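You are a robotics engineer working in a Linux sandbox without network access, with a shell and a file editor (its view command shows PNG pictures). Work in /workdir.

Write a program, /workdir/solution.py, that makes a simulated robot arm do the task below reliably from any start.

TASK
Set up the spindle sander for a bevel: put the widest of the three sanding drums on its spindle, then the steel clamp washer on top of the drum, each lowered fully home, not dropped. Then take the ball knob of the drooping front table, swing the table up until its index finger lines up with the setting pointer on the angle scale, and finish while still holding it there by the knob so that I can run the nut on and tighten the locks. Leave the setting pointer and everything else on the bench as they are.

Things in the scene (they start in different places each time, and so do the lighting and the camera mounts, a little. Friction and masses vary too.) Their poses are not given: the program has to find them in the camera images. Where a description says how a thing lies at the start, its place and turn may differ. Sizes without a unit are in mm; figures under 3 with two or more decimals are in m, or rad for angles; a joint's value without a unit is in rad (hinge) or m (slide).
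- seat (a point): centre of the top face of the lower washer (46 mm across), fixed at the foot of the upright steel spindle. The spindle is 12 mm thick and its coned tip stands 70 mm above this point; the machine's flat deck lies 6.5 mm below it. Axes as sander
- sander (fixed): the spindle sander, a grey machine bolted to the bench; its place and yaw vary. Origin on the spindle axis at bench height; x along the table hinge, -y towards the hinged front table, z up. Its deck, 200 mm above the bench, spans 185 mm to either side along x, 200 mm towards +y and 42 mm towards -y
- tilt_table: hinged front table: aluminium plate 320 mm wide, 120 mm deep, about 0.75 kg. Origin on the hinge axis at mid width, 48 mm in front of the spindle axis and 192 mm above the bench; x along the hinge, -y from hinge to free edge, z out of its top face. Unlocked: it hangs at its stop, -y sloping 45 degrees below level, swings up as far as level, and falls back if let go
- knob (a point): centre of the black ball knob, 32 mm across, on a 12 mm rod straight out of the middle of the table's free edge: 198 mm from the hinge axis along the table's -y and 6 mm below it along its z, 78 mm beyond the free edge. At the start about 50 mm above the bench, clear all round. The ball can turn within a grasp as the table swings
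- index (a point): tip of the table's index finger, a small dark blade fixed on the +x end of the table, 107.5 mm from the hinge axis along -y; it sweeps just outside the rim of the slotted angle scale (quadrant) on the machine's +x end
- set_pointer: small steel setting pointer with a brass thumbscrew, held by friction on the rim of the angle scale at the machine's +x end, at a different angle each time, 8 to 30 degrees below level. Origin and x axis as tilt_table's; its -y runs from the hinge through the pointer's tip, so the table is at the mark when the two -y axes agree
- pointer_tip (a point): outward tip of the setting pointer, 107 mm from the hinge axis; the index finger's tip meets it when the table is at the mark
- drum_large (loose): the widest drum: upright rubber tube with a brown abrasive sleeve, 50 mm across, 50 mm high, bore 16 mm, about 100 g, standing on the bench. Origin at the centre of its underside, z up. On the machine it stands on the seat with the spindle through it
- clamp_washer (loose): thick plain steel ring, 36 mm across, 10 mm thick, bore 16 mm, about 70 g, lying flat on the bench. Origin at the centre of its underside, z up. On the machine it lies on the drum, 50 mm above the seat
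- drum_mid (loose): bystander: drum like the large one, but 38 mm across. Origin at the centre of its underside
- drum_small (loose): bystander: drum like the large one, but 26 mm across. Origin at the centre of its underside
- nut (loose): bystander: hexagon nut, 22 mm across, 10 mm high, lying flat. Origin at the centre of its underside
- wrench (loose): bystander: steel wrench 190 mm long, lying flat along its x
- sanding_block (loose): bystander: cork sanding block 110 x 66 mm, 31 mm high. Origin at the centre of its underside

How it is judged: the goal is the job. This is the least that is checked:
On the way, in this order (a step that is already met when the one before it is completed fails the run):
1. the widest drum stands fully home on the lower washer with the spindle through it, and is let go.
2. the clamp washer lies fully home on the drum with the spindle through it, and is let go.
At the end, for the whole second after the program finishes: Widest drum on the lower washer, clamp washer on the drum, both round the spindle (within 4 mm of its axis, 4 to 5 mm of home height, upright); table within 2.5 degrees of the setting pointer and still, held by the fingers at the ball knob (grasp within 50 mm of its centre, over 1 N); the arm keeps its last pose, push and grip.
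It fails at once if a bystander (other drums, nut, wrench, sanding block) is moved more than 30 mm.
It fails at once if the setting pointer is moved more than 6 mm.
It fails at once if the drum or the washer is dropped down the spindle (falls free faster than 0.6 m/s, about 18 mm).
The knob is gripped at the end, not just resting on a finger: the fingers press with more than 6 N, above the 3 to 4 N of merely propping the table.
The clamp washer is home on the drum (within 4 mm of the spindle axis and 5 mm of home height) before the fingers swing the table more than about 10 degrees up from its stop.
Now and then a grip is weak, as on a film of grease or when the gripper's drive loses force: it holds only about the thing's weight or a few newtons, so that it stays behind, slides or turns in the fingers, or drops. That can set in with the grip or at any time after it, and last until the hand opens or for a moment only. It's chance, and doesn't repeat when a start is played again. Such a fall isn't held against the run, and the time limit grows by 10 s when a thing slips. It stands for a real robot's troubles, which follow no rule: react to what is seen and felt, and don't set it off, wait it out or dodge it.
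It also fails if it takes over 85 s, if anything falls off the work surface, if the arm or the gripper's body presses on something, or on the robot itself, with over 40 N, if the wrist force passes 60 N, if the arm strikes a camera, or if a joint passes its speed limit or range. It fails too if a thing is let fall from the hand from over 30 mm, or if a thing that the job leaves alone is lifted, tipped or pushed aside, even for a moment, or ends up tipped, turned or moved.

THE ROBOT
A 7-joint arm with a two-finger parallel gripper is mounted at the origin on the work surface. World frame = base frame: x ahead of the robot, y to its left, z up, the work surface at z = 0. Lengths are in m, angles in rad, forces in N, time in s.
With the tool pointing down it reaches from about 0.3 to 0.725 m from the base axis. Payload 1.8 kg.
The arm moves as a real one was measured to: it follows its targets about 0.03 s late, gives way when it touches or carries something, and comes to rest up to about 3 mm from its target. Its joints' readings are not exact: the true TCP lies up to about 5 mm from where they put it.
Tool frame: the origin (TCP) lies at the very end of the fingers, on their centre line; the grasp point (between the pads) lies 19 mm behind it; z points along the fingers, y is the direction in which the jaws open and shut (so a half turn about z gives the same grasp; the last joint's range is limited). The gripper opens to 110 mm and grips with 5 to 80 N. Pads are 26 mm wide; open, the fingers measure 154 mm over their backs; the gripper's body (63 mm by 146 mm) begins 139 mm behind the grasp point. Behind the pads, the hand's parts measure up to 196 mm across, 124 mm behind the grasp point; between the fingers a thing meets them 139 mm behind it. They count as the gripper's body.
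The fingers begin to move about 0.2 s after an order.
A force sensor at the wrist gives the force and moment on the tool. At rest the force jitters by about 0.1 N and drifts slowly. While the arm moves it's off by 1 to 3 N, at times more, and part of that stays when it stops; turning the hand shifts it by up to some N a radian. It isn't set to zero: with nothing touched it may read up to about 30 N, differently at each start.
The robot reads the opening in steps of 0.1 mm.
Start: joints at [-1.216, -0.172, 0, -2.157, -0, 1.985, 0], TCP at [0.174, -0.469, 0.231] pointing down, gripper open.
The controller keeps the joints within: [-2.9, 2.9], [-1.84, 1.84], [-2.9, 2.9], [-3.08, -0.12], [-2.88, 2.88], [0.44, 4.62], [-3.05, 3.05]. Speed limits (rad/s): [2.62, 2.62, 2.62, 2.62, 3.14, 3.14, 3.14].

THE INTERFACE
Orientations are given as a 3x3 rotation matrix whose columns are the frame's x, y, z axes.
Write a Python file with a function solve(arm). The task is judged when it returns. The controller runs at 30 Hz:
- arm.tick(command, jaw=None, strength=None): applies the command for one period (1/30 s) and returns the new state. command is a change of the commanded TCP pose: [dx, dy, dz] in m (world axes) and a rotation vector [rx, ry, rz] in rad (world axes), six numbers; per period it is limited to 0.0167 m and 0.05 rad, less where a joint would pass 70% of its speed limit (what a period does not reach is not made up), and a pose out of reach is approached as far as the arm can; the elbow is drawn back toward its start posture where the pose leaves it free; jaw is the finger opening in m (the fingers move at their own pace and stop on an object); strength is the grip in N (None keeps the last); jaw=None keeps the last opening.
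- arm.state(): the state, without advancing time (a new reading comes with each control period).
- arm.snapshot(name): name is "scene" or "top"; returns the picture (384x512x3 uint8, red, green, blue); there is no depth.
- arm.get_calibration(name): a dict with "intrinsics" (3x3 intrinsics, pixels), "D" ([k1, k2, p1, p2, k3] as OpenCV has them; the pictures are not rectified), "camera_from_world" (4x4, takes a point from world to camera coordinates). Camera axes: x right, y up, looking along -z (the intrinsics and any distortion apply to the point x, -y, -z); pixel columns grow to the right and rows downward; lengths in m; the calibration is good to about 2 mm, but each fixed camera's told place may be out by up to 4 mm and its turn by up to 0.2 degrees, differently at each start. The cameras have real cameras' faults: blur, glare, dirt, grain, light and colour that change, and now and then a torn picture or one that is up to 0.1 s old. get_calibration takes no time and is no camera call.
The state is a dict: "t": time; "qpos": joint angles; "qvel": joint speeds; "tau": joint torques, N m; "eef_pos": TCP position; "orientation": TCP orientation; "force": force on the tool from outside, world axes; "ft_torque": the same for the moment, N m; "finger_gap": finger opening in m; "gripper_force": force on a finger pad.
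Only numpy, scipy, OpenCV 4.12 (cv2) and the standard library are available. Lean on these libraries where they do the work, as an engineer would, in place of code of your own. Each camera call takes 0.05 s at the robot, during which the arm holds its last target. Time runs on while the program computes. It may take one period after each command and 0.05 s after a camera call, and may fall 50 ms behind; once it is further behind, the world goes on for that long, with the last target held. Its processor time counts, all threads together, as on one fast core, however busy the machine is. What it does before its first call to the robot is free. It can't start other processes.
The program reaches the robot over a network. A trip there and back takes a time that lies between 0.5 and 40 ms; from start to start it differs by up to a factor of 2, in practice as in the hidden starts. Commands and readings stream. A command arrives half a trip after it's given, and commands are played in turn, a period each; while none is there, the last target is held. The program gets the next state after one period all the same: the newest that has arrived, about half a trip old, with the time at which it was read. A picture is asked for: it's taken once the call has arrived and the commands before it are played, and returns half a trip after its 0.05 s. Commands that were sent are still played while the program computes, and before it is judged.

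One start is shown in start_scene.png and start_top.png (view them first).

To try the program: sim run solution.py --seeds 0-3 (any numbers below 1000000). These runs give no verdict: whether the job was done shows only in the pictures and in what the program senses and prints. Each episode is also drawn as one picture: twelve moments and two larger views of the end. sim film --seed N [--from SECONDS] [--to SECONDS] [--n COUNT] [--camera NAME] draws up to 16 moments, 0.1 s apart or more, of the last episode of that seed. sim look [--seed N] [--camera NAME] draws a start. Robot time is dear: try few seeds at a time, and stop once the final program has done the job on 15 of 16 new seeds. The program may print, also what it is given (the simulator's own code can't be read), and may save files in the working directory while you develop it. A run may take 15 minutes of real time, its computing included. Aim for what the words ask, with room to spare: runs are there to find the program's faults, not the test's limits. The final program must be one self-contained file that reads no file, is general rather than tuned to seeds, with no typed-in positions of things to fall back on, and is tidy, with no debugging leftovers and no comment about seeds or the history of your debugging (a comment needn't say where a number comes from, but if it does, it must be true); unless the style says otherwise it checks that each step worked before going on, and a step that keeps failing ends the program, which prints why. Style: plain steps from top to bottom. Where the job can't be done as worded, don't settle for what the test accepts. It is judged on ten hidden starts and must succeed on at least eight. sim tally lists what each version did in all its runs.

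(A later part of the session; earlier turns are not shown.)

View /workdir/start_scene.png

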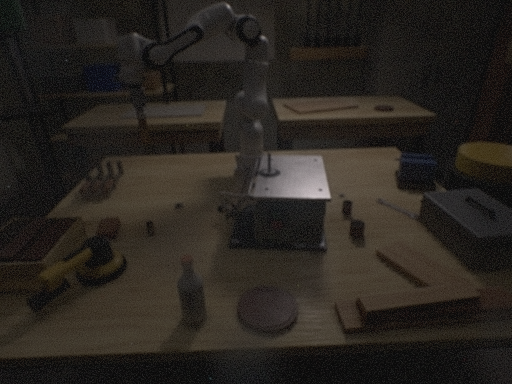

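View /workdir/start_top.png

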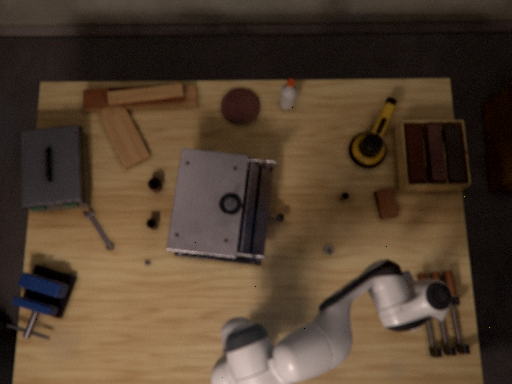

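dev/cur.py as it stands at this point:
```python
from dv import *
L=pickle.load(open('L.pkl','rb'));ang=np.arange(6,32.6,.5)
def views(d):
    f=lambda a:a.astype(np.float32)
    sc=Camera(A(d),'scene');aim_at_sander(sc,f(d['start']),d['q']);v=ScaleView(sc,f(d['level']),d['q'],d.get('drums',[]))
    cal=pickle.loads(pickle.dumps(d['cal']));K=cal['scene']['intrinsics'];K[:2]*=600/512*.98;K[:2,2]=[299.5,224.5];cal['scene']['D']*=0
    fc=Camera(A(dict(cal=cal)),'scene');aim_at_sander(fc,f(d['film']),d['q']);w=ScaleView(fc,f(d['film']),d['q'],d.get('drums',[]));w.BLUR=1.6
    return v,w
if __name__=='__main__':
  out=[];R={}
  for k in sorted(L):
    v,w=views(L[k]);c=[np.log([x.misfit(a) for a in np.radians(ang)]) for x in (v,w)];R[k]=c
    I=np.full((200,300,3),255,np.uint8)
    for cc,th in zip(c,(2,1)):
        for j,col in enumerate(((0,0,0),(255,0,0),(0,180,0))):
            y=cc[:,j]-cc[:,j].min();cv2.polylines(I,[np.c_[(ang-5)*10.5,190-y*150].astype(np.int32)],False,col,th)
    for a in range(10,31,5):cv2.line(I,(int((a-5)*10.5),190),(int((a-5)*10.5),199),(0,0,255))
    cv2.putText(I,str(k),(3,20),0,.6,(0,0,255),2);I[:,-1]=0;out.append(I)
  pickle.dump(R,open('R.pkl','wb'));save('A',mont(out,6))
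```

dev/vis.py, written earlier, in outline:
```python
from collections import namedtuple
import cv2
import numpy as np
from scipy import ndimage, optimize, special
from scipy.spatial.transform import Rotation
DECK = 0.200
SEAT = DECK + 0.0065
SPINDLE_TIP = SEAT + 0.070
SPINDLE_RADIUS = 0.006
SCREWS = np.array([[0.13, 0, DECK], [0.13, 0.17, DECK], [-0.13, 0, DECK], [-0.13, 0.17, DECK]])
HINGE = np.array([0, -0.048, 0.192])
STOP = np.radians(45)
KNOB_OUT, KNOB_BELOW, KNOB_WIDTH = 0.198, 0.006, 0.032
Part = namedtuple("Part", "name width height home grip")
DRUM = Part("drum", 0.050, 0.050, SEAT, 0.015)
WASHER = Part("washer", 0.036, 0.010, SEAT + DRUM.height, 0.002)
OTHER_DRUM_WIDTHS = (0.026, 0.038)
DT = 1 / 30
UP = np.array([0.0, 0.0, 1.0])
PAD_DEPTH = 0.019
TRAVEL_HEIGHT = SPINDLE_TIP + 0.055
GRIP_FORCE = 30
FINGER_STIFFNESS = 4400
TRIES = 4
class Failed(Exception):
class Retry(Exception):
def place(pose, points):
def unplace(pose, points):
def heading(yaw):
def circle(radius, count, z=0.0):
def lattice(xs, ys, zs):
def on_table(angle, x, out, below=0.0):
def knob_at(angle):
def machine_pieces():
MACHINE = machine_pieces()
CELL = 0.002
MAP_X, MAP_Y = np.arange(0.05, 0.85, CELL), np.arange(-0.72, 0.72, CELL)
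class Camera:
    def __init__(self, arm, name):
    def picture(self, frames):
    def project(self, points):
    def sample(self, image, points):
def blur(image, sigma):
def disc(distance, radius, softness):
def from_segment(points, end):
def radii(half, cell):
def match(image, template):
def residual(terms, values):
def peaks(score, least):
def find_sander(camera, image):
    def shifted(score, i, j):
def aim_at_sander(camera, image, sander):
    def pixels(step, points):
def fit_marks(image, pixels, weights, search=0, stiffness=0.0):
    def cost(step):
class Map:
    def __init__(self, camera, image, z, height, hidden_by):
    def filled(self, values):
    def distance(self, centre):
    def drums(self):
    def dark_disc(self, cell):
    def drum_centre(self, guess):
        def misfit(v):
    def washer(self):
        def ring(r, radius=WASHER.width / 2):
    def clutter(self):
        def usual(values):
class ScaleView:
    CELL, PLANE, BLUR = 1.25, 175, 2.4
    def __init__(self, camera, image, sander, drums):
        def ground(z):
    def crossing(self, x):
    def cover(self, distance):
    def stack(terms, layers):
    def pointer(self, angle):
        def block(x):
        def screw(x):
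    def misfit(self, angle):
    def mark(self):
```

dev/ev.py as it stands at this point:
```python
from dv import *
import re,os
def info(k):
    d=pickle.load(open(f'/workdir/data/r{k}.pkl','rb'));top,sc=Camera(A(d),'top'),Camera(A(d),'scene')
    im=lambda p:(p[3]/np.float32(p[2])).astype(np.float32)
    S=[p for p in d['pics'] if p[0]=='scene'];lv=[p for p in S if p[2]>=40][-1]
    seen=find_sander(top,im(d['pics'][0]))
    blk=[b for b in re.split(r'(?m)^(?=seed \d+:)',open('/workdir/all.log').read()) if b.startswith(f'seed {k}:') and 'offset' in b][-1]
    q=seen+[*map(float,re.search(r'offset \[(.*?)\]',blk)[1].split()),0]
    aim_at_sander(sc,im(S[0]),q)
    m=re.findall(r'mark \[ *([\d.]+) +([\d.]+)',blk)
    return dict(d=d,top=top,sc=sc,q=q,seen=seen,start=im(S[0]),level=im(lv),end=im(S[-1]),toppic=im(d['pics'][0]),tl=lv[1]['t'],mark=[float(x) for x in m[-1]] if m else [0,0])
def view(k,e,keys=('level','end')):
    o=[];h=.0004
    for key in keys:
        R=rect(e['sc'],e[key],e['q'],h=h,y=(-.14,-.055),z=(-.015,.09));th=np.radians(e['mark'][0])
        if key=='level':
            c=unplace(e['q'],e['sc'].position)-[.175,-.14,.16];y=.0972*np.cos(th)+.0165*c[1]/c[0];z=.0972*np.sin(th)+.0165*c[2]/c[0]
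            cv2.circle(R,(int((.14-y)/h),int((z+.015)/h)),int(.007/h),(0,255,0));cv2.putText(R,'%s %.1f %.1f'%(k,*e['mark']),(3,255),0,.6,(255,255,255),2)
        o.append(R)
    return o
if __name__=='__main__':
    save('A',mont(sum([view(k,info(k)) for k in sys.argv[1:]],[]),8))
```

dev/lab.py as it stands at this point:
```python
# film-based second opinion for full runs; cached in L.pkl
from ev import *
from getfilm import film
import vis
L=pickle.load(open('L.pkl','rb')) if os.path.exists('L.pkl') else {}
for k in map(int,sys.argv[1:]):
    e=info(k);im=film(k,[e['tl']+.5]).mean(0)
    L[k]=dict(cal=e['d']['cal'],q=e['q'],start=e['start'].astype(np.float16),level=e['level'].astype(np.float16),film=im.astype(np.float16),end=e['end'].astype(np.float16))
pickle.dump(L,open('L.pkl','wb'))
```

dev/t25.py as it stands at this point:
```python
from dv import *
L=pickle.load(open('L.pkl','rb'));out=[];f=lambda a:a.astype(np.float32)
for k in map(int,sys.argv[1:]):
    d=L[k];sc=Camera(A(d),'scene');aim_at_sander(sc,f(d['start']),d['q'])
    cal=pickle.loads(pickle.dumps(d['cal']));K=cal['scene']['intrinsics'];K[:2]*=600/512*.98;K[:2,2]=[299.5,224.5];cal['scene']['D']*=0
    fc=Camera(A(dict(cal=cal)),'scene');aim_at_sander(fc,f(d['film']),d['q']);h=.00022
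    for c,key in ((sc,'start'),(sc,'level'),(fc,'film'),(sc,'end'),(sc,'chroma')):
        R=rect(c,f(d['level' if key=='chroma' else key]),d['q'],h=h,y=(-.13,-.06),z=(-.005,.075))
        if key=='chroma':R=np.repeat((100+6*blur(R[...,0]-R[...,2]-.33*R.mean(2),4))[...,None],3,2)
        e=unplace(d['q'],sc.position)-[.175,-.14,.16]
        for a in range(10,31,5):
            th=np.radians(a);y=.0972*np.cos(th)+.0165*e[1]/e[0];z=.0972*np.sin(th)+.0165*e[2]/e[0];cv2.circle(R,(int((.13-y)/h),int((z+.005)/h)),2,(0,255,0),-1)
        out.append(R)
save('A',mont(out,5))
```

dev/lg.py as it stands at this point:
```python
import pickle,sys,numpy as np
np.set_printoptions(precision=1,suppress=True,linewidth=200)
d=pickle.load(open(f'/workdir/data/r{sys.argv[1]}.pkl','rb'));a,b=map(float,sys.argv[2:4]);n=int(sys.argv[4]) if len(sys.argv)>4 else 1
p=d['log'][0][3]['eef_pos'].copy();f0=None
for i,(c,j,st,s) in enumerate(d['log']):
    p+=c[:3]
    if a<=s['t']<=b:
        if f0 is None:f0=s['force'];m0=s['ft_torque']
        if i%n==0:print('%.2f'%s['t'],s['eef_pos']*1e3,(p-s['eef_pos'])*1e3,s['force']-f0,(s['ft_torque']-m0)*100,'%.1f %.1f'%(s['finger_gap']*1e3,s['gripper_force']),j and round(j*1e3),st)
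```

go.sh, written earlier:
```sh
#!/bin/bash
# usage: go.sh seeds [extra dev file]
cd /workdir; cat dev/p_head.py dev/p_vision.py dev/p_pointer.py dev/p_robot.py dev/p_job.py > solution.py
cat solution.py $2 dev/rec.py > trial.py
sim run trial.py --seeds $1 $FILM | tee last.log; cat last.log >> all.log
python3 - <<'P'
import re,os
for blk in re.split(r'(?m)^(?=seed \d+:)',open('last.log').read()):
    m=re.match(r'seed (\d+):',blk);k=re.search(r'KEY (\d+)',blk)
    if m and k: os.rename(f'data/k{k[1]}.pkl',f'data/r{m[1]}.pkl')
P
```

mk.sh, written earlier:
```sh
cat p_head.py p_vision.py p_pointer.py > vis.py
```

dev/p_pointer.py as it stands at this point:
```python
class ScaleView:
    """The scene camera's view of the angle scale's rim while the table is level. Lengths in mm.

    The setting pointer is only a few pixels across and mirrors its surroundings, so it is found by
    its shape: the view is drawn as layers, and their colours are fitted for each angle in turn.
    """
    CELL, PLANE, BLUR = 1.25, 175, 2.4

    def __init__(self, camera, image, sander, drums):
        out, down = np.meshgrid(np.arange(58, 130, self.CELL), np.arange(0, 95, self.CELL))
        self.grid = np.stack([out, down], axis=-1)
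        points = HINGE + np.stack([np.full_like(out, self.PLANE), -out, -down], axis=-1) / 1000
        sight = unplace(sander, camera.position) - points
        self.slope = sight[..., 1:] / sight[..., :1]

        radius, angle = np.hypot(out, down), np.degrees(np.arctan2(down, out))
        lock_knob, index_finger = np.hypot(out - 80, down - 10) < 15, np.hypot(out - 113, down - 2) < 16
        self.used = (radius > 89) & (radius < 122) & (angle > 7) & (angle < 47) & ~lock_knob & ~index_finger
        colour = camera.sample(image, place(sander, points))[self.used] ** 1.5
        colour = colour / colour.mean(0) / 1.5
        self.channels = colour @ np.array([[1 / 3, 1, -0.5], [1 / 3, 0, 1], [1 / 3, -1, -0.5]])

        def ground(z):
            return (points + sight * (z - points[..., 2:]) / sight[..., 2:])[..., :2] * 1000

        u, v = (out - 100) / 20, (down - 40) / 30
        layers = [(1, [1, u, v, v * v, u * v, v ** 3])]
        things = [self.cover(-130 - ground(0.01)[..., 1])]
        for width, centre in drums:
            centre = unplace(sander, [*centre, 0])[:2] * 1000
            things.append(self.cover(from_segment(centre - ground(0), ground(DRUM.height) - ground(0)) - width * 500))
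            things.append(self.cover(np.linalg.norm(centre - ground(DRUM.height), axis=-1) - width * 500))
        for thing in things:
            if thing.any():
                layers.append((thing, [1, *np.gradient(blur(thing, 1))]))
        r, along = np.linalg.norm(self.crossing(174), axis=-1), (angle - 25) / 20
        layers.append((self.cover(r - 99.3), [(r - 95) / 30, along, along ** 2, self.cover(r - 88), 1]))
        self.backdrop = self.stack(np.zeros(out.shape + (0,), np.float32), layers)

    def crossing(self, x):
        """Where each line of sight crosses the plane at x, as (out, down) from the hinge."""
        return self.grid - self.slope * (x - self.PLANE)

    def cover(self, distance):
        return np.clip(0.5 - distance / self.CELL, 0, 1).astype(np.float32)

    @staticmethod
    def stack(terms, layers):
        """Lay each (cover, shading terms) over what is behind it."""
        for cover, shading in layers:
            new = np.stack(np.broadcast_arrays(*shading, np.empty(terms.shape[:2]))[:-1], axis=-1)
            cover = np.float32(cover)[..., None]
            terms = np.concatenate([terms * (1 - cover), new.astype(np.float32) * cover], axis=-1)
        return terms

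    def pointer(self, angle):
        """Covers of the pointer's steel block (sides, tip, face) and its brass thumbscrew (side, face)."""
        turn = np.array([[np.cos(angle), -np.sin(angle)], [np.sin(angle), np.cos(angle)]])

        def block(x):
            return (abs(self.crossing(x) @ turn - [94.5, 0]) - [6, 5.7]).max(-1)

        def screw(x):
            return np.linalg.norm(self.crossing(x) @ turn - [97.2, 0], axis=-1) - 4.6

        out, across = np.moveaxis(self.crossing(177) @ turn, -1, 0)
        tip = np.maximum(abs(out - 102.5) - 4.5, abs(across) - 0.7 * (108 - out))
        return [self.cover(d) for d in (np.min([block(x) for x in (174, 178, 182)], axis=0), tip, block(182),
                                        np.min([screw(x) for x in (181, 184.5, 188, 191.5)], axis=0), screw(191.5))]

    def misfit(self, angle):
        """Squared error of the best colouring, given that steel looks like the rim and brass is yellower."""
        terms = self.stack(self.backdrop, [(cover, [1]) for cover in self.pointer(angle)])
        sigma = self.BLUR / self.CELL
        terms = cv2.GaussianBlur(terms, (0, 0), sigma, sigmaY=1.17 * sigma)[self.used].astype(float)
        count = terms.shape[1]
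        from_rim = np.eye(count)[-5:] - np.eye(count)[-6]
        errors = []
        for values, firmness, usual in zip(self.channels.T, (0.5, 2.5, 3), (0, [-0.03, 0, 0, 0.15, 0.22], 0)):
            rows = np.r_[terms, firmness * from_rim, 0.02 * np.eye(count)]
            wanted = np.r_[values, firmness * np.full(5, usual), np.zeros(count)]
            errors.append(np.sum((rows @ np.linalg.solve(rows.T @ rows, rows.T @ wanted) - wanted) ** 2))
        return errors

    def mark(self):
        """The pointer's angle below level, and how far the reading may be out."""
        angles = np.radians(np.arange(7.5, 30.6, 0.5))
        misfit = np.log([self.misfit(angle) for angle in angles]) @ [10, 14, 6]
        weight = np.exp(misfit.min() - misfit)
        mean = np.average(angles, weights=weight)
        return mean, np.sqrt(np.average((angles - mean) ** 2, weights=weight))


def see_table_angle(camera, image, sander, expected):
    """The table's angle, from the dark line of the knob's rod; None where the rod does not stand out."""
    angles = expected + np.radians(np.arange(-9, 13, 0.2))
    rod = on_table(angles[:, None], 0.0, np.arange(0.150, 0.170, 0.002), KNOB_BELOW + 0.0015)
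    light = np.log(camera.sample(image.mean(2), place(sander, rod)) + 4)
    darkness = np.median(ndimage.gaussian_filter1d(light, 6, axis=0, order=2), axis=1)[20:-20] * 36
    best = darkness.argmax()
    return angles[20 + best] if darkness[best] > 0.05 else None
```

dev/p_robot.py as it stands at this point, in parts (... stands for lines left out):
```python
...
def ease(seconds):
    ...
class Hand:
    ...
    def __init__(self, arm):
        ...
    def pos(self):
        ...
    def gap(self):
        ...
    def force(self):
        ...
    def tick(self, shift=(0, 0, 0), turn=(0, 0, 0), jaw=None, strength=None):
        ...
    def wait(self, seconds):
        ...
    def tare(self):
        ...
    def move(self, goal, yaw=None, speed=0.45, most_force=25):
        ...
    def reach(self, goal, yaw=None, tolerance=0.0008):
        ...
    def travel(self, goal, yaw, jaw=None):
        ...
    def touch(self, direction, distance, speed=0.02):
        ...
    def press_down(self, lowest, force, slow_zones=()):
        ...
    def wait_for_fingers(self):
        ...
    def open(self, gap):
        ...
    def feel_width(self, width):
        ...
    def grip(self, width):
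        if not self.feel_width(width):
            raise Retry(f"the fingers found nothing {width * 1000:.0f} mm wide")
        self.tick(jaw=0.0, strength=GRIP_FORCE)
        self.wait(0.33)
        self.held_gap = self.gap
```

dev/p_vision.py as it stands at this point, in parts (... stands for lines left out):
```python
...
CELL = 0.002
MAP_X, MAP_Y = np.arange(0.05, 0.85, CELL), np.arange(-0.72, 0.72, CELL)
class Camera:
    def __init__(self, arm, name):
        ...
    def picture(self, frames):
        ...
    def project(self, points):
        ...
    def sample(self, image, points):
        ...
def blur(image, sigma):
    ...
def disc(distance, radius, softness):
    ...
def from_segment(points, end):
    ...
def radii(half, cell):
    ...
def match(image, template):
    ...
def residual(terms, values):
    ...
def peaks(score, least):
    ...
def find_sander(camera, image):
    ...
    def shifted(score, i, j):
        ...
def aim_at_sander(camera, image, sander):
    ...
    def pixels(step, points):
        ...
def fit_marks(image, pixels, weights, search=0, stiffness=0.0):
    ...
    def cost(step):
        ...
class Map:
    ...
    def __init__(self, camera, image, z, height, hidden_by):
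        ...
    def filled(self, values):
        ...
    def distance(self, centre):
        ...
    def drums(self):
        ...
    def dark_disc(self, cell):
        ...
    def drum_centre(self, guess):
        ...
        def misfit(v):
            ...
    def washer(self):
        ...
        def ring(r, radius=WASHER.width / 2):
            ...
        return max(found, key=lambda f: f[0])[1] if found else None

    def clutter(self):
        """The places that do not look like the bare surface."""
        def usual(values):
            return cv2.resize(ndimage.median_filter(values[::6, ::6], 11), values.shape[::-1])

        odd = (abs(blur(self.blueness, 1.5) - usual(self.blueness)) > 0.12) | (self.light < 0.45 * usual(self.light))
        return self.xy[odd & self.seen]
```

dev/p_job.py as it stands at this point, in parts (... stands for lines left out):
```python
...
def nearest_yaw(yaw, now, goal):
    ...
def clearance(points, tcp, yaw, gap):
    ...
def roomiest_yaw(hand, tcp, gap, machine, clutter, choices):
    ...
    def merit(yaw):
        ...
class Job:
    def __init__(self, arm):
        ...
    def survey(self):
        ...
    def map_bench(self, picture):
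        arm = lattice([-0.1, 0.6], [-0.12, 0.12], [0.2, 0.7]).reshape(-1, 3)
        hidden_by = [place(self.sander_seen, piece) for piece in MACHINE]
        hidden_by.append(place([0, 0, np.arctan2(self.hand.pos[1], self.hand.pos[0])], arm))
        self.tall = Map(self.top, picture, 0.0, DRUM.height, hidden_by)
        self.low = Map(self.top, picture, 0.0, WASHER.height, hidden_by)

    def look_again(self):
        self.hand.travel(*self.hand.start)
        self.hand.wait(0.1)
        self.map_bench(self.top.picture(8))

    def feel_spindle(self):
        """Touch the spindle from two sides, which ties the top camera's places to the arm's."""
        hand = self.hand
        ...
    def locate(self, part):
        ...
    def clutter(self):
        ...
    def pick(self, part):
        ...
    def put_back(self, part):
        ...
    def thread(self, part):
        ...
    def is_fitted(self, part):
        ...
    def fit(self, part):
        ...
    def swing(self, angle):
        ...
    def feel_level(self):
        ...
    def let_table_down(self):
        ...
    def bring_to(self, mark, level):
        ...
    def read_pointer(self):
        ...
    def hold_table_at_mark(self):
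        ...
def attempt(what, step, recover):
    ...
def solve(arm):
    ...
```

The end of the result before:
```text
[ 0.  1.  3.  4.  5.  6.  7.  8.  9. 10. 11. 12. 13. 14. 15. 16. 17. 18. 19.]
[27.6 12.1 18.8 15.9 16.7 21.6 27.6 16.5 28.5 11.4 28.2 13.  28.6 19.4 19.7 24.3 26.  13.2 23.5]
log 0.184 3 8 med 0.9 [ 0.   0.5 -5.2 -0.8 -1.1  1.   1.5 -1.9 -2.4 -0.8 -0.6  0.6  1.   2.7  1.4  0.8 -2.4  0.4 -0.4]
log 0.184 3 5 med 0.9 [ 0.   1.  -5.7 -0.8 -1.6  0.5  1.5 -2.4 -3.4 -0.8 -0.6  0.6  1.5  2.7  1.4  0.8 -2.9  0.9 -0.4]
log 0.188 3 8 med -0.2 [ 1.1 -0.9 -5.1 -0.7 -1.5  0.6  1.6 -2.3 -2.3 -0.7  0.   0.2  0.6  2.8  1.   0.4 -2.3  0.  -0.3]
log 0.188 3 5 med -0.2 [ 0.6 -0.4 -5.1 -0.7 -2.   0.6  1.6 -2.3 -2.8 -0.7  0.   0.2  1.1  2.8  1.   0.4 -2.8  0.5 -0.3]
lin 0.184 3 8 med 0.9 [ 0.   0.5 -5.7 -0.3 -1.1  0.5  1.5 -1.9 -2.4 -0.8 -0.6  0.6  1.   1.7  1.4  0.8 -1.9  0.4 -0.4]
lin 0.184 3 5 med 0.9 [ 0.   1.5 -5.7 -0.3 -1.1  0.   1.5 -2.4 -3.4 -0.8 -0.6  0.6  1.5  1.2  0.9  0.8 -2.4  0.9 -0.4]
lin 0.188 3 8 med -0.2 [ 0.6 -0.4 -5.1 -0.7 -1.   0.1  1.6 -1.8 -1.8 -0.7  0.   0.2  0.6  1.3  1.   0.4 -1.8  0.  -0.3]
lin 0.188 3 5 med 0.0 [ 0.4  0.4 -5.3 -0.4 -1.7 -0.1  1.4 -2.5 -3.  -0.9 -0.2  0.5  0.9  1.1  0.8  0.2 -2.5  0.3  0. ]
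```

```bash
cd /workdir/dev; python3 - <<'E'
s=open('p_pointer.py').read()
s=s.replace('''        colour = camera.sample(image, place(sander, points))[self.used] ** 1.5
        colour = colour / colour.mean(0) / 1.5
        self.channels = colour @ np.array([[1 / 3, 1, -0.5], [1 / 3, 0, 1], [1 / 3, -1, -0.5]])
''','''        colour = camera.sample(image, place(sander, points))[self.used] ** 1.5
        colour = colour / colour.mean(0)
        self.light, self.yellow = colour.mean(1), colour[:, 0] - colour[:, 2]
''')
s=s.replace('''        u, v = (out - 100) / 20, (down - 40) / 30
        layers = [(1, [1, u, v, v * v, u * v, v ** 3])]
''','''        def patches(width):
            return [0.1 * np.exp(-((angle - middle) / width) ** 2 / 2) for middle in np.arange(5, 51, 1.2 * width)]

        u, v = (out - 100) / 20, (down - 40) / 30
        layers = [(1, [1, u, v, u * v, *patches(5)])]
''')
s=s.replace('''        r, along = np.linalg.norm(self.crossing(174), axis=-1), (angle - 25) / 20
        layers.append((self.cover(r - 99.3), [(r - 95) / 30, along, along ** 2, self.cover(r - 88), 1]))
''','''        r = np.linalg.norm(self.crossing(174), axis=-1)
        layers.append((self.cover(r - 99.3), [(r - 95) / 30, (angle - 25) / 20, *patches(4), self.cover(r - 88), 1]))
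''')
a=s.index("    def misfit");b=s.index("def see_table")
s=s[:a]+'''    @staticmethod
    def log_error(terms, values, firmness, from_rim):
        """Log of the best colouring's squared error, with the pointer's five parts drawn to the rim's value."""
        each = np.eye(terms.shape[1])
        rows = np.r_[terms, firmness * (each[-5:] - each[-6]), 0.1 * each]
        wanted = np.r_[values, firmness * np.array(from_rim), np.zeros(len(each))]
        return np.log(np.sum((rows @ np.linalg.solve(rows.T @ rows, rows.T @ wanted) - wanted) ** 2))

    def misfit(self, angle):
        """How badly a pointer at this angle explains the view, given that brass is yellower than steel."""
        terms = self.stack(self.backdrop, [(cover, [1]) for cover in self.pointer(angle)])
        sigma = self.BLUR / self.CELL
        terms = cv2.GaussianBlur(terms, (0, 0), sigma, sigmaY=1.17 * sigma)[self.used].astype(float)
        shading = terms[:, [0, -6]] * (self.light[:, None] - 1)
        brass = [-0.04, 0, 0, 0.22, 0.33]
        return np.array([self.log_error(terms, self.light, 0.5, np.zeros(5)),
                self.log_error(terms, self.yellow, 2.5, brass),
                self.log_error(np.c_[shading, terms], self.yellow, 2.5, brass)]) @ WEIGHTS

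    def mark(self):
        """The pointer's angle below level, and how far the reading may be out."""
        angles = np.radians(np.arange(7.5, 30.6, 0.5))
        misfit = np.array([self.misfit(angle) for angle in angles])
        weight = np.exp(misfit.min() - misfit)
        mean = np.average(angles, weights=weight)
        return mean, np.sqrt(np.average((angles - mean) ** 2, weights=weight))

WEIGHTS=[15,5,10]

'''+s[b:]
open('p_pointer.py','w').write(s)
E
sh mk.sh; cat > t28.py <<'E'
from cur import *
import vis
np.set_printoptions(precision=1,linewidth=250)
def est(c,w):
    m=c@w;p=np.exp(m.min()-m)*(ang>7.4)*(ang<30.6);return (p*ang).sum()/p.sum()
vis.WEIGHTS=np.eye(3);C=[[np.array([x.misfit(a) for a in np.radians(ang)]) for x in views(L[k])] for k in sorted(L)]
print(np.array(sorted(L),float))
for w in([15,5,10],[15,0,15],[20,0,10],[20,3,7],[15,15,0]):
    R=np.array([[est(cc,np.array(w)) for cc in c] for c in C]).T;print(w,np.sqrt(np.mean((R[0]-R[1])**2)).round(2));print(R)
E
python3 t28.py
```

```text
[ 0.  1.  3.  4.  5.  6.  7.  8.  9. 10. 11. 12. 13. 14. 15. 16. 17. 18. 19.]
[15, 5, 10] 1.15
[[27.9 12.2 17.2 15.7 16.9 21.6 27.4 15.8 28.8 11.5 28.5 12.7 27.9 19.  20.  24.2 25.9 13.1 23.7]
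 [27.4 12.  19.3 16.  16.7 21.5 28.  17.3 28.4 11.5 28.   8.8 29.2 19.5 19.4 24.3 25.9 13.3 23.3]]
[15, 0, 15] 1.18
[[27.9 12.2 17.7 15.7 17.  21.5 27.5 15.8 28.8 11.5 28.5 12.6 27.9 19.1 20.  24.2 26.2 13.  23.7]
 [27.5 12.  19.3 16.  16.7 21.5 28.  17.1 28.3 11.5 28.   8.3 29.1 19.6 19.4 24.3 25.9 13.3 23.2]]
[20, 0, 10] 1.11
[[27.7 12.2 18.1 15.8 16.9 21.9 27.3 15.8 28.8 11.5 28.5 12.7 27.9 18.9 19.8 24.2 26.  13.2 23.7]
 [27.5 11.9 19.2 16.  16.6 21.5 28.  17.  28.4 11.5 28.   8.5 29.2 19.4 19.4 24.4 25.8 13.3 23.3]]
[20, 3, 7] 1.05
[[27.7 12.2 18.  15.8 16.8 21.9 27.3 15.8 28.8 11.5 28.5 12.7 27.9 18.9 19.8 24.2 25.7 13.2 23.7]
 [27.4 11.9 19.2 16.  16.5 21.6 27.9 17.1 28.4 11.5 28.   8.9 29.2 19.3 19.4 24.4 25.7 13.4 23.3]]
[15, 15, 0] 1.06
[[27.9 12.2 15.2 15.8 16.6 21.6 27.4 15.9 28.6 11.4 28.5 12.8 27.8 19.  20.  24.2 25.1 13.2 23.7]
 [27.3 12.  19.1 16.  16.6 21.6 27.9 17.6 28.5 11.5 28.  13.2 29.3 19.4 19.4 24.4 25.4 13.4 23.3]]
```

```bash
cd /workdir/dev; python3 - <<'E'
s=open('p_pointer.py').read()
s=s.replace('''        return np.array([self.log_error(terms, self.light, 0.5, np.zeros(5)),
                self.log_error(terms, self.yellow, 2.5, brass),
                self.log_error(np.c_[shading, terms], self.yellow, 2.5, brass)]) @ WEIGHTS''','''        return (18 * self.log_error(terms, self.light, 0.5, np.zeros(5))
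                + 5 * self.log_error(terms, self.yellow, 2.5, brass)
                + 7 * self.log_error(np.c_[shading, terms], self.yellow, 2.5, brass))''').replace("WEIGHTS=[15,5,10]\n","")
open('p_pointer.py','w').write(s)
s=open('p_robot.py').read()
s=s.replace('''        self.wait(0.33)
        self.held_gap = self.gap
''','''        for _ in range(round(1 / DT)):
            self.tick()
            if self.state["gripper_force"] > 0.8 * GRIP_FORCE:
                self.held_gap = self.gap
                return
        raise Retry("the grip did not tighten")
''')
open('p_robot.py','w').write(s)
s=open('p_vision.py').read()
s=s.replace("values[::6, ::6], 11)","values[::8, ::8], 15)").replace("usual(self.blueness)) > 0.12","usual(self.blueness)) > 0.1")
open('p_vision.py','w').write(s)
s=open('p_job.py').read()
s=s.replace('''    def look_again(self):
''','''    def look_again(self):
        self.hand.open(min(self.hand.gap + 0.016, 0.07))
''')
open('p_job.py','w').write(s)
E
sh mk.sh; ./go.sh 20-27 | grep -v -e KEY -e printed -e drawn; python3 ev.py $(seq 20 27)
```

View /tmp/A.png

```text
seed 20: ran (54.38 s, 0.77 s of it while the program computed)
  peaks (forces smoothed over 0.04 s; joint_speed as a share of its limit): {'wrist_N': 7.49, 'joint_speed': 0.55}
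    offset [0.00236188 0.00137426]
    pick drum [ 0.46256047 -0.48689353  0.015     ] 1.0471975511965976 0.2163405096732569 0.02736480070371538 10.475
    press True [ 1.7  1.6 -0.5] [-0.8  0.6  5.8] 24.0167
    pick washer [0.47047742 0.36208311 0.002     ] 1.0471975511965976 0.0636691090671221 0.060701419131417286 25.8833
    press True [-0.7 -0.9 -0.4] [-1.9 -0.6  5.8] 38.525
    knob 0.10573947565499875 40.3917
    level [-2.  -0.5 -0.1]
    mark [9.36 0.34] 48.2583
    seen 10.16 30.054814224131405 [0.2 0.1 1.1]
    Done: the table is held at the pointer, 9.4 degrees below level.
seed 21: ran (71.48 s, 1.12 s of it while the program computed)
  peaks (forces smoothed over 0.04 s; joint_speed as a share of its limit): {'wrist_N': 8.64, 'joint_speed': 0.61}
    offset [-0.00327744 -0.00903077]
    pick drum [ 0.57884224 -0.34051269  0.015     ] 1.2566370614359172 0.03855900220787639 0.016810204401365603 9.8583
    press True [-0.6  0.4 -0.4] [-1.6  0.6  6.3] 21.7333
    pick washer [0.51017477 0.49004179 0.002     ] 1.2566370614359172 0.31405452764826813 0.024955667820767594 23.6
    fitting the washer: the grip did not tighten
    pick washer [0.50846766 0.49075791 0.002     ] -1.3962634015954636 0.29672921042372546 0.025926293037509554 37.6
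    press True [-0.1 -0.1 -1. ] [-1.7  0.3  5.8] 53.75
    knob -0.006468502723456874 55.6167
    level [-1.5 -0.3  0.3]
    mark [27.63  3.39] 63.75
    seen 28.63 30.044772145338356 [-0.1  0.   3.7]
    Done: the table is held at the pointer, 27.6 degrees below level.
seed 22: ran (62.06 s, 0.92 s of it while the program computed)
  peaks (forces smoothed over 0.04 s; joint_speed as a share of its limit): {'wrist_N': 8.43, 'joint_speed': 0.54}
    offset [ 0.00209458 -0.00194021]
    pick drum [ 0.44789551 -0.29983054  0.015     ] 0.3490658503988659 0.041261559991334226 0.02200991154295824 10.8417
    press True [ 1.8  0.2 -0.6] [-0.2  0.2  6. ] 23.3583
    pick washer [ 0.52654045 -0.35245825  0.002     ] 0.3490658503988659 0.0680371361642855 0.06602303112345534 25.225
    press True [-0.3 -0.1 -0.9] [-1.5  0.2  5.9] 37.9917
    knob 0.040693796425327715 39.8583
    level [-1.4  0.3  0.5]
    mark [30.45  0.16] 48.625
    seen None 30.050429322291166 [-0.3 -0.4  3.5]
    Done: the table is held at the pointer, 30.4 degrees below level.
seed 23: ran (72.75 s, 1.12 s of it while the program computed)
  peaks (forces smoothed over 0.04 s; joint_speed as a share of its limit): {'wrist_N': 8.08, 'joint_speed': 0.67}
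    offset [ 0.00134076 -0.00199643]
    pick drum [ 0.60410264 -0.37756242  0.015     ] -0.34906585039886595 0.133426765067206 0.02501887563555326 10.525
    press True [ 0.3 -0.2 -0.5] [-1.6 -0.2  6. ] 23.6167
    pick washer [0.44107582 0.26538665 0.002     ] -1.6755160819145563 0.016312208071819517 -0.0139919434051063 25.4833
    fitting the washer: it slipped out of the fingers
    pick washer [0.44190921 0.26518774 0.002     ] -1.6755160819145563 0.01620149680317704 -0.013976751633778076 37.2
    press True [-1.7 -0.6 -2.3] [-1.3 -0.2  5.9] 49.7917
    knob -0.013963713767512917 51.825
    level [-0.7  0.8 -0.7]
    mark [29.59  0.84] 59.0917
    seen None 30.0479888333939 [-0.4  0.1  3.5]
    Done: the table is held at the pointer, 29.6 degrees below level.
seed 24: ran (58.9 s, 0.82 s of it while the program computed)
  peaks (forces smoothed over 0.04 s; joint_speed as a share of its limit): {'wrist_N': 7.41, 'joint_speed': 0.44}
    offset [ 0.00601034 -0.00978456]
    pick drum [0.46502912 0.43338429 0.015     ] 1.2566370614359172 0.1891543408805902 0.022042477497117338 13.3333
    press True [-0.8 -1.5 -0.6] [-1.5 -0.8  6.2] 27.8583
    pick washer [ 0.40493035 -0.3254257   0.002     ] 1.6057029118347832 0.04836095808598471 0.024906703683842575 29.725
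    press True [ 0.1  0.2 -0.6] [-1.3  0.3  5.8] 41.9083
    knob -0.013246686774683714 43.775
    level [-2.  -0.1 -0. ]
    mark [19.66  0.66] 51.6417
    seen 19.26 30.052440790459514 [ 0.  -0.1  1.6]
    Done: the table is held at the pointer, 19.7 degrees below level.
seed 25: ran (55.65 s, 0.73 s of it while the program computed)
  peaks (forces smoothed over 0.04 s; joint_speed as a share of its limit): {'wrist_N': 7.74, 'joint_speed': 0.69}
    offset [ 0.00704363 -0.0031142 ]
    pick drum [ 0.45242157 -0.44612909  0.015     ] 0.6283185307179586 0.1632465745118733 0.02717230933007777 10.5417
    press True [ 1.8  1.2 -0.5] [-0.5  0.6  5.8] 23.8333
    pick washer [0.54053481 0.43956111 0.002     ] -0.7679448708775047 0.10217306992960767 0.024988393814419363 25.7
    press True [ 0.3 -0.  -0. ] [-1.3 -0.2  5.8] 38.8
    knob 0.10751135118826985 40.6667
    level [-1.9  0.5 -0.4]
    mark [18.42  0.4 ] 48.4333
    seen 18.82 30.04983294289559 [0.4 0.9 1.8]
    Done: the table is held at the pointer, 18.4 degrees below level.
seed 26: ran (54.74 s, 0.74 s of it while the program computed)
  peaks (forces smoothed over 0.04 s; joint_speed as a share of its limit): {'wrist_N': 7.41, 'joint_speed': 0.42}
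    offset [ 0.00666229 -0.00385734]
    pick drum [0.49907736 0.37965199 0.015     ] 0.3490658503988659 0.14233777616256582 0.027064290271361216 10.0667
    press True [-0.5 -0.2 -0.2] [-2.1 -0.1  6.2] 23.2083
    pick washer [ 0.53057973 -0.28971504  0.002     ] -1.0471975511965979 0.015556364292520643 0.03308297054176834 25.075
    press True [-0.7  0.2 -0.8] [-1.4  0.2  5.7] 37.7
    knob 0.09419081811898175 39.5667
    level [-1.5 -0.5 -0. ]
    mark [21.03  0.48] 47.4333
    seen 20.83 30.051399394869804 [-0.1 -0.1  1.5]
    Done: the table is held at the pointer, 21.0 degrees below level.
seed 27: ran (54.13 s, 1.03 s of it while the program computed)
  peaks (forces smoothed over 0.04 s; joint_speed as a share of its limit): {'wrist_N': 7.5, 'joint_speed': 0.43}
    offset [0.00199519 0.00090658]
    pick drum [0.54142997 0.25209874 0.015     ] 1.53588974175501 0.02336494596480973 -0.01329149595695579 10.5833
    press True [-0.5 -0.5 -0.5] [-1.5 -0.5  5.9] 22.8833
    pick washer [ 0.49779704 -0.29268944  0.002     ] 1.53588974175501 0.07168979054077598 0.11084744743208633 24.75
    press True [ 0.2  0.1 -0.5] [-1.4 -0.2  5.8] 36.9667
    knob 0.09000478824259475 38.8333
    level [-1.7 -0.2 -0.1]
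    mark [23.95  0.53] 46.7
    seen 24.75 30.05350871477276 [0.1 0.1 1.6]
    Done: the table is held at the pointer, 24.0 degrees below level.
8 run
```

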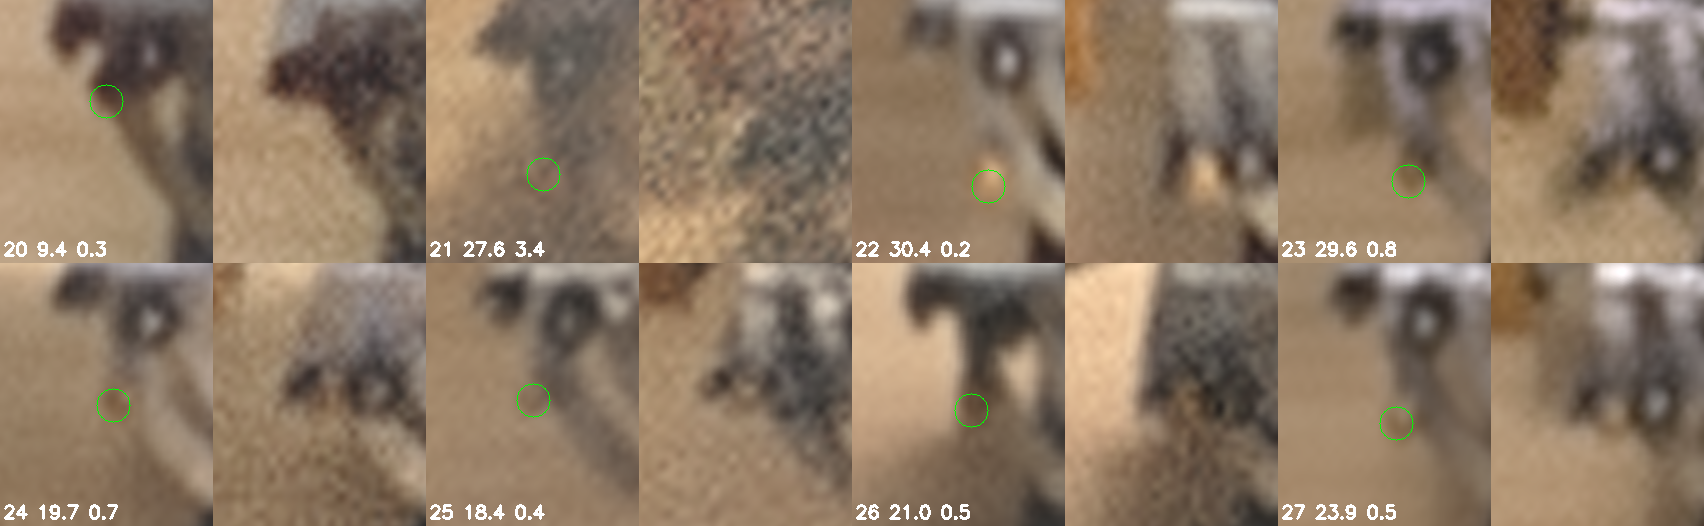

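```bash
cd /workdir/dev; python3 lab.py $(seq 20 27); cat > t29.py <<'E'
from cur import *
np.set_printoptions(precision=1,linewidth=250)
ang=np.arange(5,35,.5);ks=list(map(int,sys.argv[1:])) or sorted(L);R=[]
for k in ks:
    r=[k]
    for x in views(L[k]):
        m=np.array([x.misfit(a) for a in np.radians(ang)]);p=np.exp(m.min()-m);p/=p.sum();mu=p@ang;r+=[mu,np.sqrt(p@(ang-mu)**2)]
    R.append(r)
print(np.array(R).T)
E
python3 t29.py $(seq 20 27); python3 t25.py 21 22 23 27; python3 lg.py 21 28.6 31 3; python3 lg.py 23 30 32 2
```

View /tmp/A.png

```text
[[20.  21.  22.  23.  24.  25.  26.  27. ]
 [ 9.4 27.5 30.8 29.2 19.7 18.4 21.  24.7]
 [ 0.3  4.2  0.4  0.5  0.7  0.4  0.5  0.4]
 [10.7 29.9 30.6 29.3 21.4 18.6 19.9 25.4]
 [ 0.8  0.4  0.3  0.6  0.5  2.7  0.4  1. ]]
28.63 [509.3 489.2  50. ] [ 0.7  2.7 -5.7] [-1.3  1.2 -1. ] [-0.2 -0.5 -0.3] 53.9 0.0 None None
28.73 [509.3 489.2  35.4] [ 0.6  2.6 -2.8] [-0.3  0.2 -2.3] [-0.1 -0.6 -0.5] 53.9 0.0 None None
28.83 [509.4 489.2  23.4] [ 0.3  2.5 -0.8] [ 0.4  0.9 -2.3] [-0.  -1.4  0.1] 53.9 0.0 None None
28.93 [509.4 489.3  16.5] [0.2 2.3 0.1] [ 0.1  0.5 -2. ] [-0.7 -1.7 -0.4] 53.9 0.0 None None
29.03 [509.5 489.4  14.3] [0.1 2.2 1. ] [-0.   0.2 -2. ] [ 0.2 -1.3  0.4] 53.9 0.0 None None
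29.13 [509.7 489.7  15. ] [-0.1  1.9  0.3] [-0.   0.6 -1.2] [ 2.4 -2.7 -0.3] 53.9 0.0 None None
29.23 [509.7 489.7  15.2] [-0.1  1.9 -1.2] [-0.1  0.4 -1.1] [ 0.  -0.8  0. ] 53.9 0.0 None None
29.33 [509.4 489.2  14. ] [ 0.2  2.4 -2. ] [-0.6  0.5 -0.7] [-1.7 -0.2  0.4] 53.9 0.0 None None
29.43 [509.3 489.2  11.5] [ 0.3  2.3 -1.5] [ 0.3  0.1 -1.5] [ 0.6 -1.7  1.1] 53.9 0.0 None None
29.53 [509.4 489.3   9. ] [ 0.2  2.3 -1. ] [-0.1  0.5 -1.4] [ 0.4 -2.1  0.2] 53.9 0.0 None None
29.63 [509.4 489.3   7.1] [ 0.1  2.3 -1.1] [-0.   0.3 -1. ] [ 0.8 -1.7 -0.6] 53.9 0.0 None None
29.73 [509.4 489.3   5.4] [ 0.2  2.3 -1.4] [-0.   0.1 -1.5] [ 0.7 -2.2  0. ] 53.9 0.0 None None
29.83 [509.3 489.3   3.4] [ 0.2  2.3 -1.4] [-0.2  0.5 -1. ] [ 0.8 -1.7  0.5] 53.9 0.0 None None
29.93 [509.4 489.3   1.2] [ 0.2  2.2 -1.3] [-0.   0.3 -1.2] [-0.1 -1.5 -1. ] 53.9 0.0 None None
30.03 [509.5 489.4   0.1] [ 0.1  2.1 -1.4] [-1.6 -0.8  3.2] [-45.5  40.1  -1.5] 53.9 2.2 None None
30.13 [509.5 489.4   0.2] [ 0.1  2.1 -1.5] [-0.8 -0.2  1.4] [-23.2  19.6  -3.1] 53.9 1.3 None None
30.23 [509.5 489.5   0.3] [ 0.1  2.1 -0.3] [-0.8  0.   0.7] [-22.6  16.8  -3. ] 53.9 1.1 None None
30.33 [509.9 489.8   1.3] [-0.3  1.8  1.2] [ 0.2  0.5 -1.8] [ 2.1 -3.5 -0.7] 53.9 0.0 None None
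30.43 [510.3 490.3   2.6] [-0.7  1.3 -0.1] [-0.1  0.5 -1. ] [ 0.4 -2.7  0.3] 53.9 0.0 50 10
30.53 [510.2 490.2   2.7] [-0.7  1.3 -0.2] [-0.2  0.1 -1.4] [-2.3  1.1  0.2] 53.9 0.0 43 10
30.63 [510.2 490.2   2.6] [-0.7  1.4 -0.1] [-0.2  0.3 -1.4] [ 0.5 -2.2 -0.5] 51.2 0.0 37 10
30.73 [510.2 490.2   2.6] [-0.6  1.4 -0.1] [-0.1  0.5 -1.5] [ 0.4 -1.4 -0.1] 45.1 0.0 30 10
30.83 [510.3 490.1   2.6] [-0.7  1.5 -0.1] [ 0.1  0.5 -1.3] [ -1.9 -13.1   0.3] 38.7 0.2 None None
30.93 [510.3 490.1   2.6] [-0.7  1.5 -0.1] [-0.1  0.2 -1.4] [-3.7 -2.9  1.6] 33.3 10.0 None None
30.00 [440.1 265.7  53.6] [ 0.3  1.6 -6.6] [0. 0. 0.] [0. 0. 0.] 53.9 0.0 None None
30.07 [439.7 266.   44.7] [ 0.7  1.3 -5.4] [ 0.6  0.8 -1.5] [-1.   0.8  1.2] 53.9 0.0 None None
30.13 [439.5 266.   35.3] [ 0.8  1.3 -3.8] [ 0.1  0.4 -1.9] [-0.7  1.7 -0.3] 53.9 0.0 None None
30.20 [439.6 266.   27.1] [ 0.7  1.3 -2.5] [-0.9  0.9 -1.5] [-1.5  0.5  0.5] 53.9 0.0 None None
30.27 [439.8 266.1  20.6] [ 0.5  1.1 -1.6] [ 0.6  1.6 -1.7] [-2.6 -0.8  0.7] 53.9 0.0 None None
30.33 [439.9 266.3  16.2] [ 0.3  1.  -0.7] [ 0.1  1.3 -2.2] [-0.5 -0.9 -0.3] 53.9 0.0 None None
30.40 [440.1 266.4  14. ] [0.1 0.9 0.3] [-0.2  0.8 -1.9] [ 0.4 -1.1  1.1] 53.9 0.0 None None
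30.47 [440.2 266.4  13.8] [-0.1  0.9  0.5] [ 0.1  0.9 -1.1] [ 1.2 -3.1  1. ] 53.9 0.0 None None
30.53 [440.6 266.4  14.3] [-0.4  0.8 -0.1] [-0.3  0.7 -1.4] [-1.   1.6  0.7] 53.9 0.0 None None
30.60 [440.8 266.4  14.6] [-0.6  0.8 -1. ] [ 0.1  0.9 -0.7] [ 1.7 -3.4  1.1] 53.9 0.0 None None
30.67 [440.6 266.2  14.3] [-0.4  1.1 -2.1] [-0.2  0.8 -1.2] [ 0.1 -1.3  0.9] 53.9 0.0 None None
30.73 [440.2 265.9  13.5] [-0.1  1.4 -2.6] [-0.2  0.6 -1.1] [-2.6  2.2  0.1] 53.9 0.0 None None
30.80 [440.2 265.8  12. ] [-0.   1.4 -2.4] [-0.6  0.6 -0.8] [-0.8  0.3  0.4] 53.9 0.0 None None
30.87 [440.3 265.9  10.2] [-0.1  1.4 -2. ] [-0.4  0.9 -1.5] [-1.3  0.1  0.4] 53.9 0.0 None None
30.93 [440.4 265.9   8.5] [-0.2  1.4 -1.6] [-0.1  0.6 -1.3] [-0.3 -0.6  0.6] 53.9 0.0 None None
31.00 [440.4 265.9   7.2] [-0.2  1.4 -1.6] [-0.2  0.4 -1.6] [-1.1 -0.2  0.3] 53.9 0.0 None None
31.07 [440.4 265.8   6.1] [-0.3  1.4 -1.8] [-0.3  0.8 -1.3] [-0.6  0.5  0.5] 53.9 0.0 None None
31.13 [440.4 265.8   5. ] [-0.3  1.5 -2. ] [ 0.1  0.7 -1.1] [-0.1  0.5  0.7] 53.9 0.0 None None
31.20 [440.4 265.8   3.7] [-0.3  1.5 -2.1] [-0.1  0.9 -1. ] [-1.1  2.   0.5] 53.9 0.0 None None
31.27 [440.4 265.7   2.2] [-0.3  1.5 -2. ] [-0.4  1.1 -1.4] [-0.8  0.4  0.2] 53.9 0.0 None None
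31.33 [440.5 265.7   0.8] [-0.3  1.5 -1.9] [-0.1  0.6 -1.4] [0.3 0.3 1. ] 53.9 0.0 None None
31.40 [440.6 265.8  -0.4] [-0.4  1.5 -2. ] [-1.6  0.4  4.2] [-23.5  43.8  -0. ] 53.9 3.1 None None
31.47 [440.7 265.8  -0.3] [-0.6  1.4 -2.1] [-2.3 -0.3  3.2] [-42.4  67.8  -1.6] 53.9 2.1 None None
31.53 [440.7 265.8  -0.4] [-0.5  1.5 -2. ] [-2.   0.1  3.3] [-26.   61.9  -1.2] 53.9 2.3 None None
31.60 [440.7 265.8  -0.4] [-0.5  1.5 -1.7] [-1.9  0.   3.4] [-29.4  57.6  -0.9] 53.9 2.4 None None
31.67 [440.8 265.9  -0.1] [-0.7  1.4 -0.2] [-1.5 -0.   0.5] [-23.   45.6  -1.1] 53.9 1.0 None None
31.73 [441.2 266.    0.5] [-1.   1.3  0.4] [-0.1  0.5 -1.8] [-0.7  1.8 -0.7] 53.9 0.0 None None
31.80 [441.6 266.1   1. ] [-1.4  1.2 -0.2] [-0.2  0.6 -1.2] [-0.4 -0.9  0.1] 53.9 0.0 52 10
31.87 [441.7 266.1   1.2] [-1.5  1.2 -0.4] [ 0.   0.7 -1.2] [-0.1  0.5 -0.9] 53.9 0.0 47 10
31.93 [441.6 266.1   1.2] [-1.5  1.1 -0.3] [-0.1  0.6 -1.3] [-0.3 -0.3 -0.3] 53.9 0.0 43 10
32.00 [441.6 266.2   1.2] [-1.4  1.1 -0.3] [-0.   0.7 -1.1] [ 0.5 -0.3  0.6] 52.9 0.0 39 10
```

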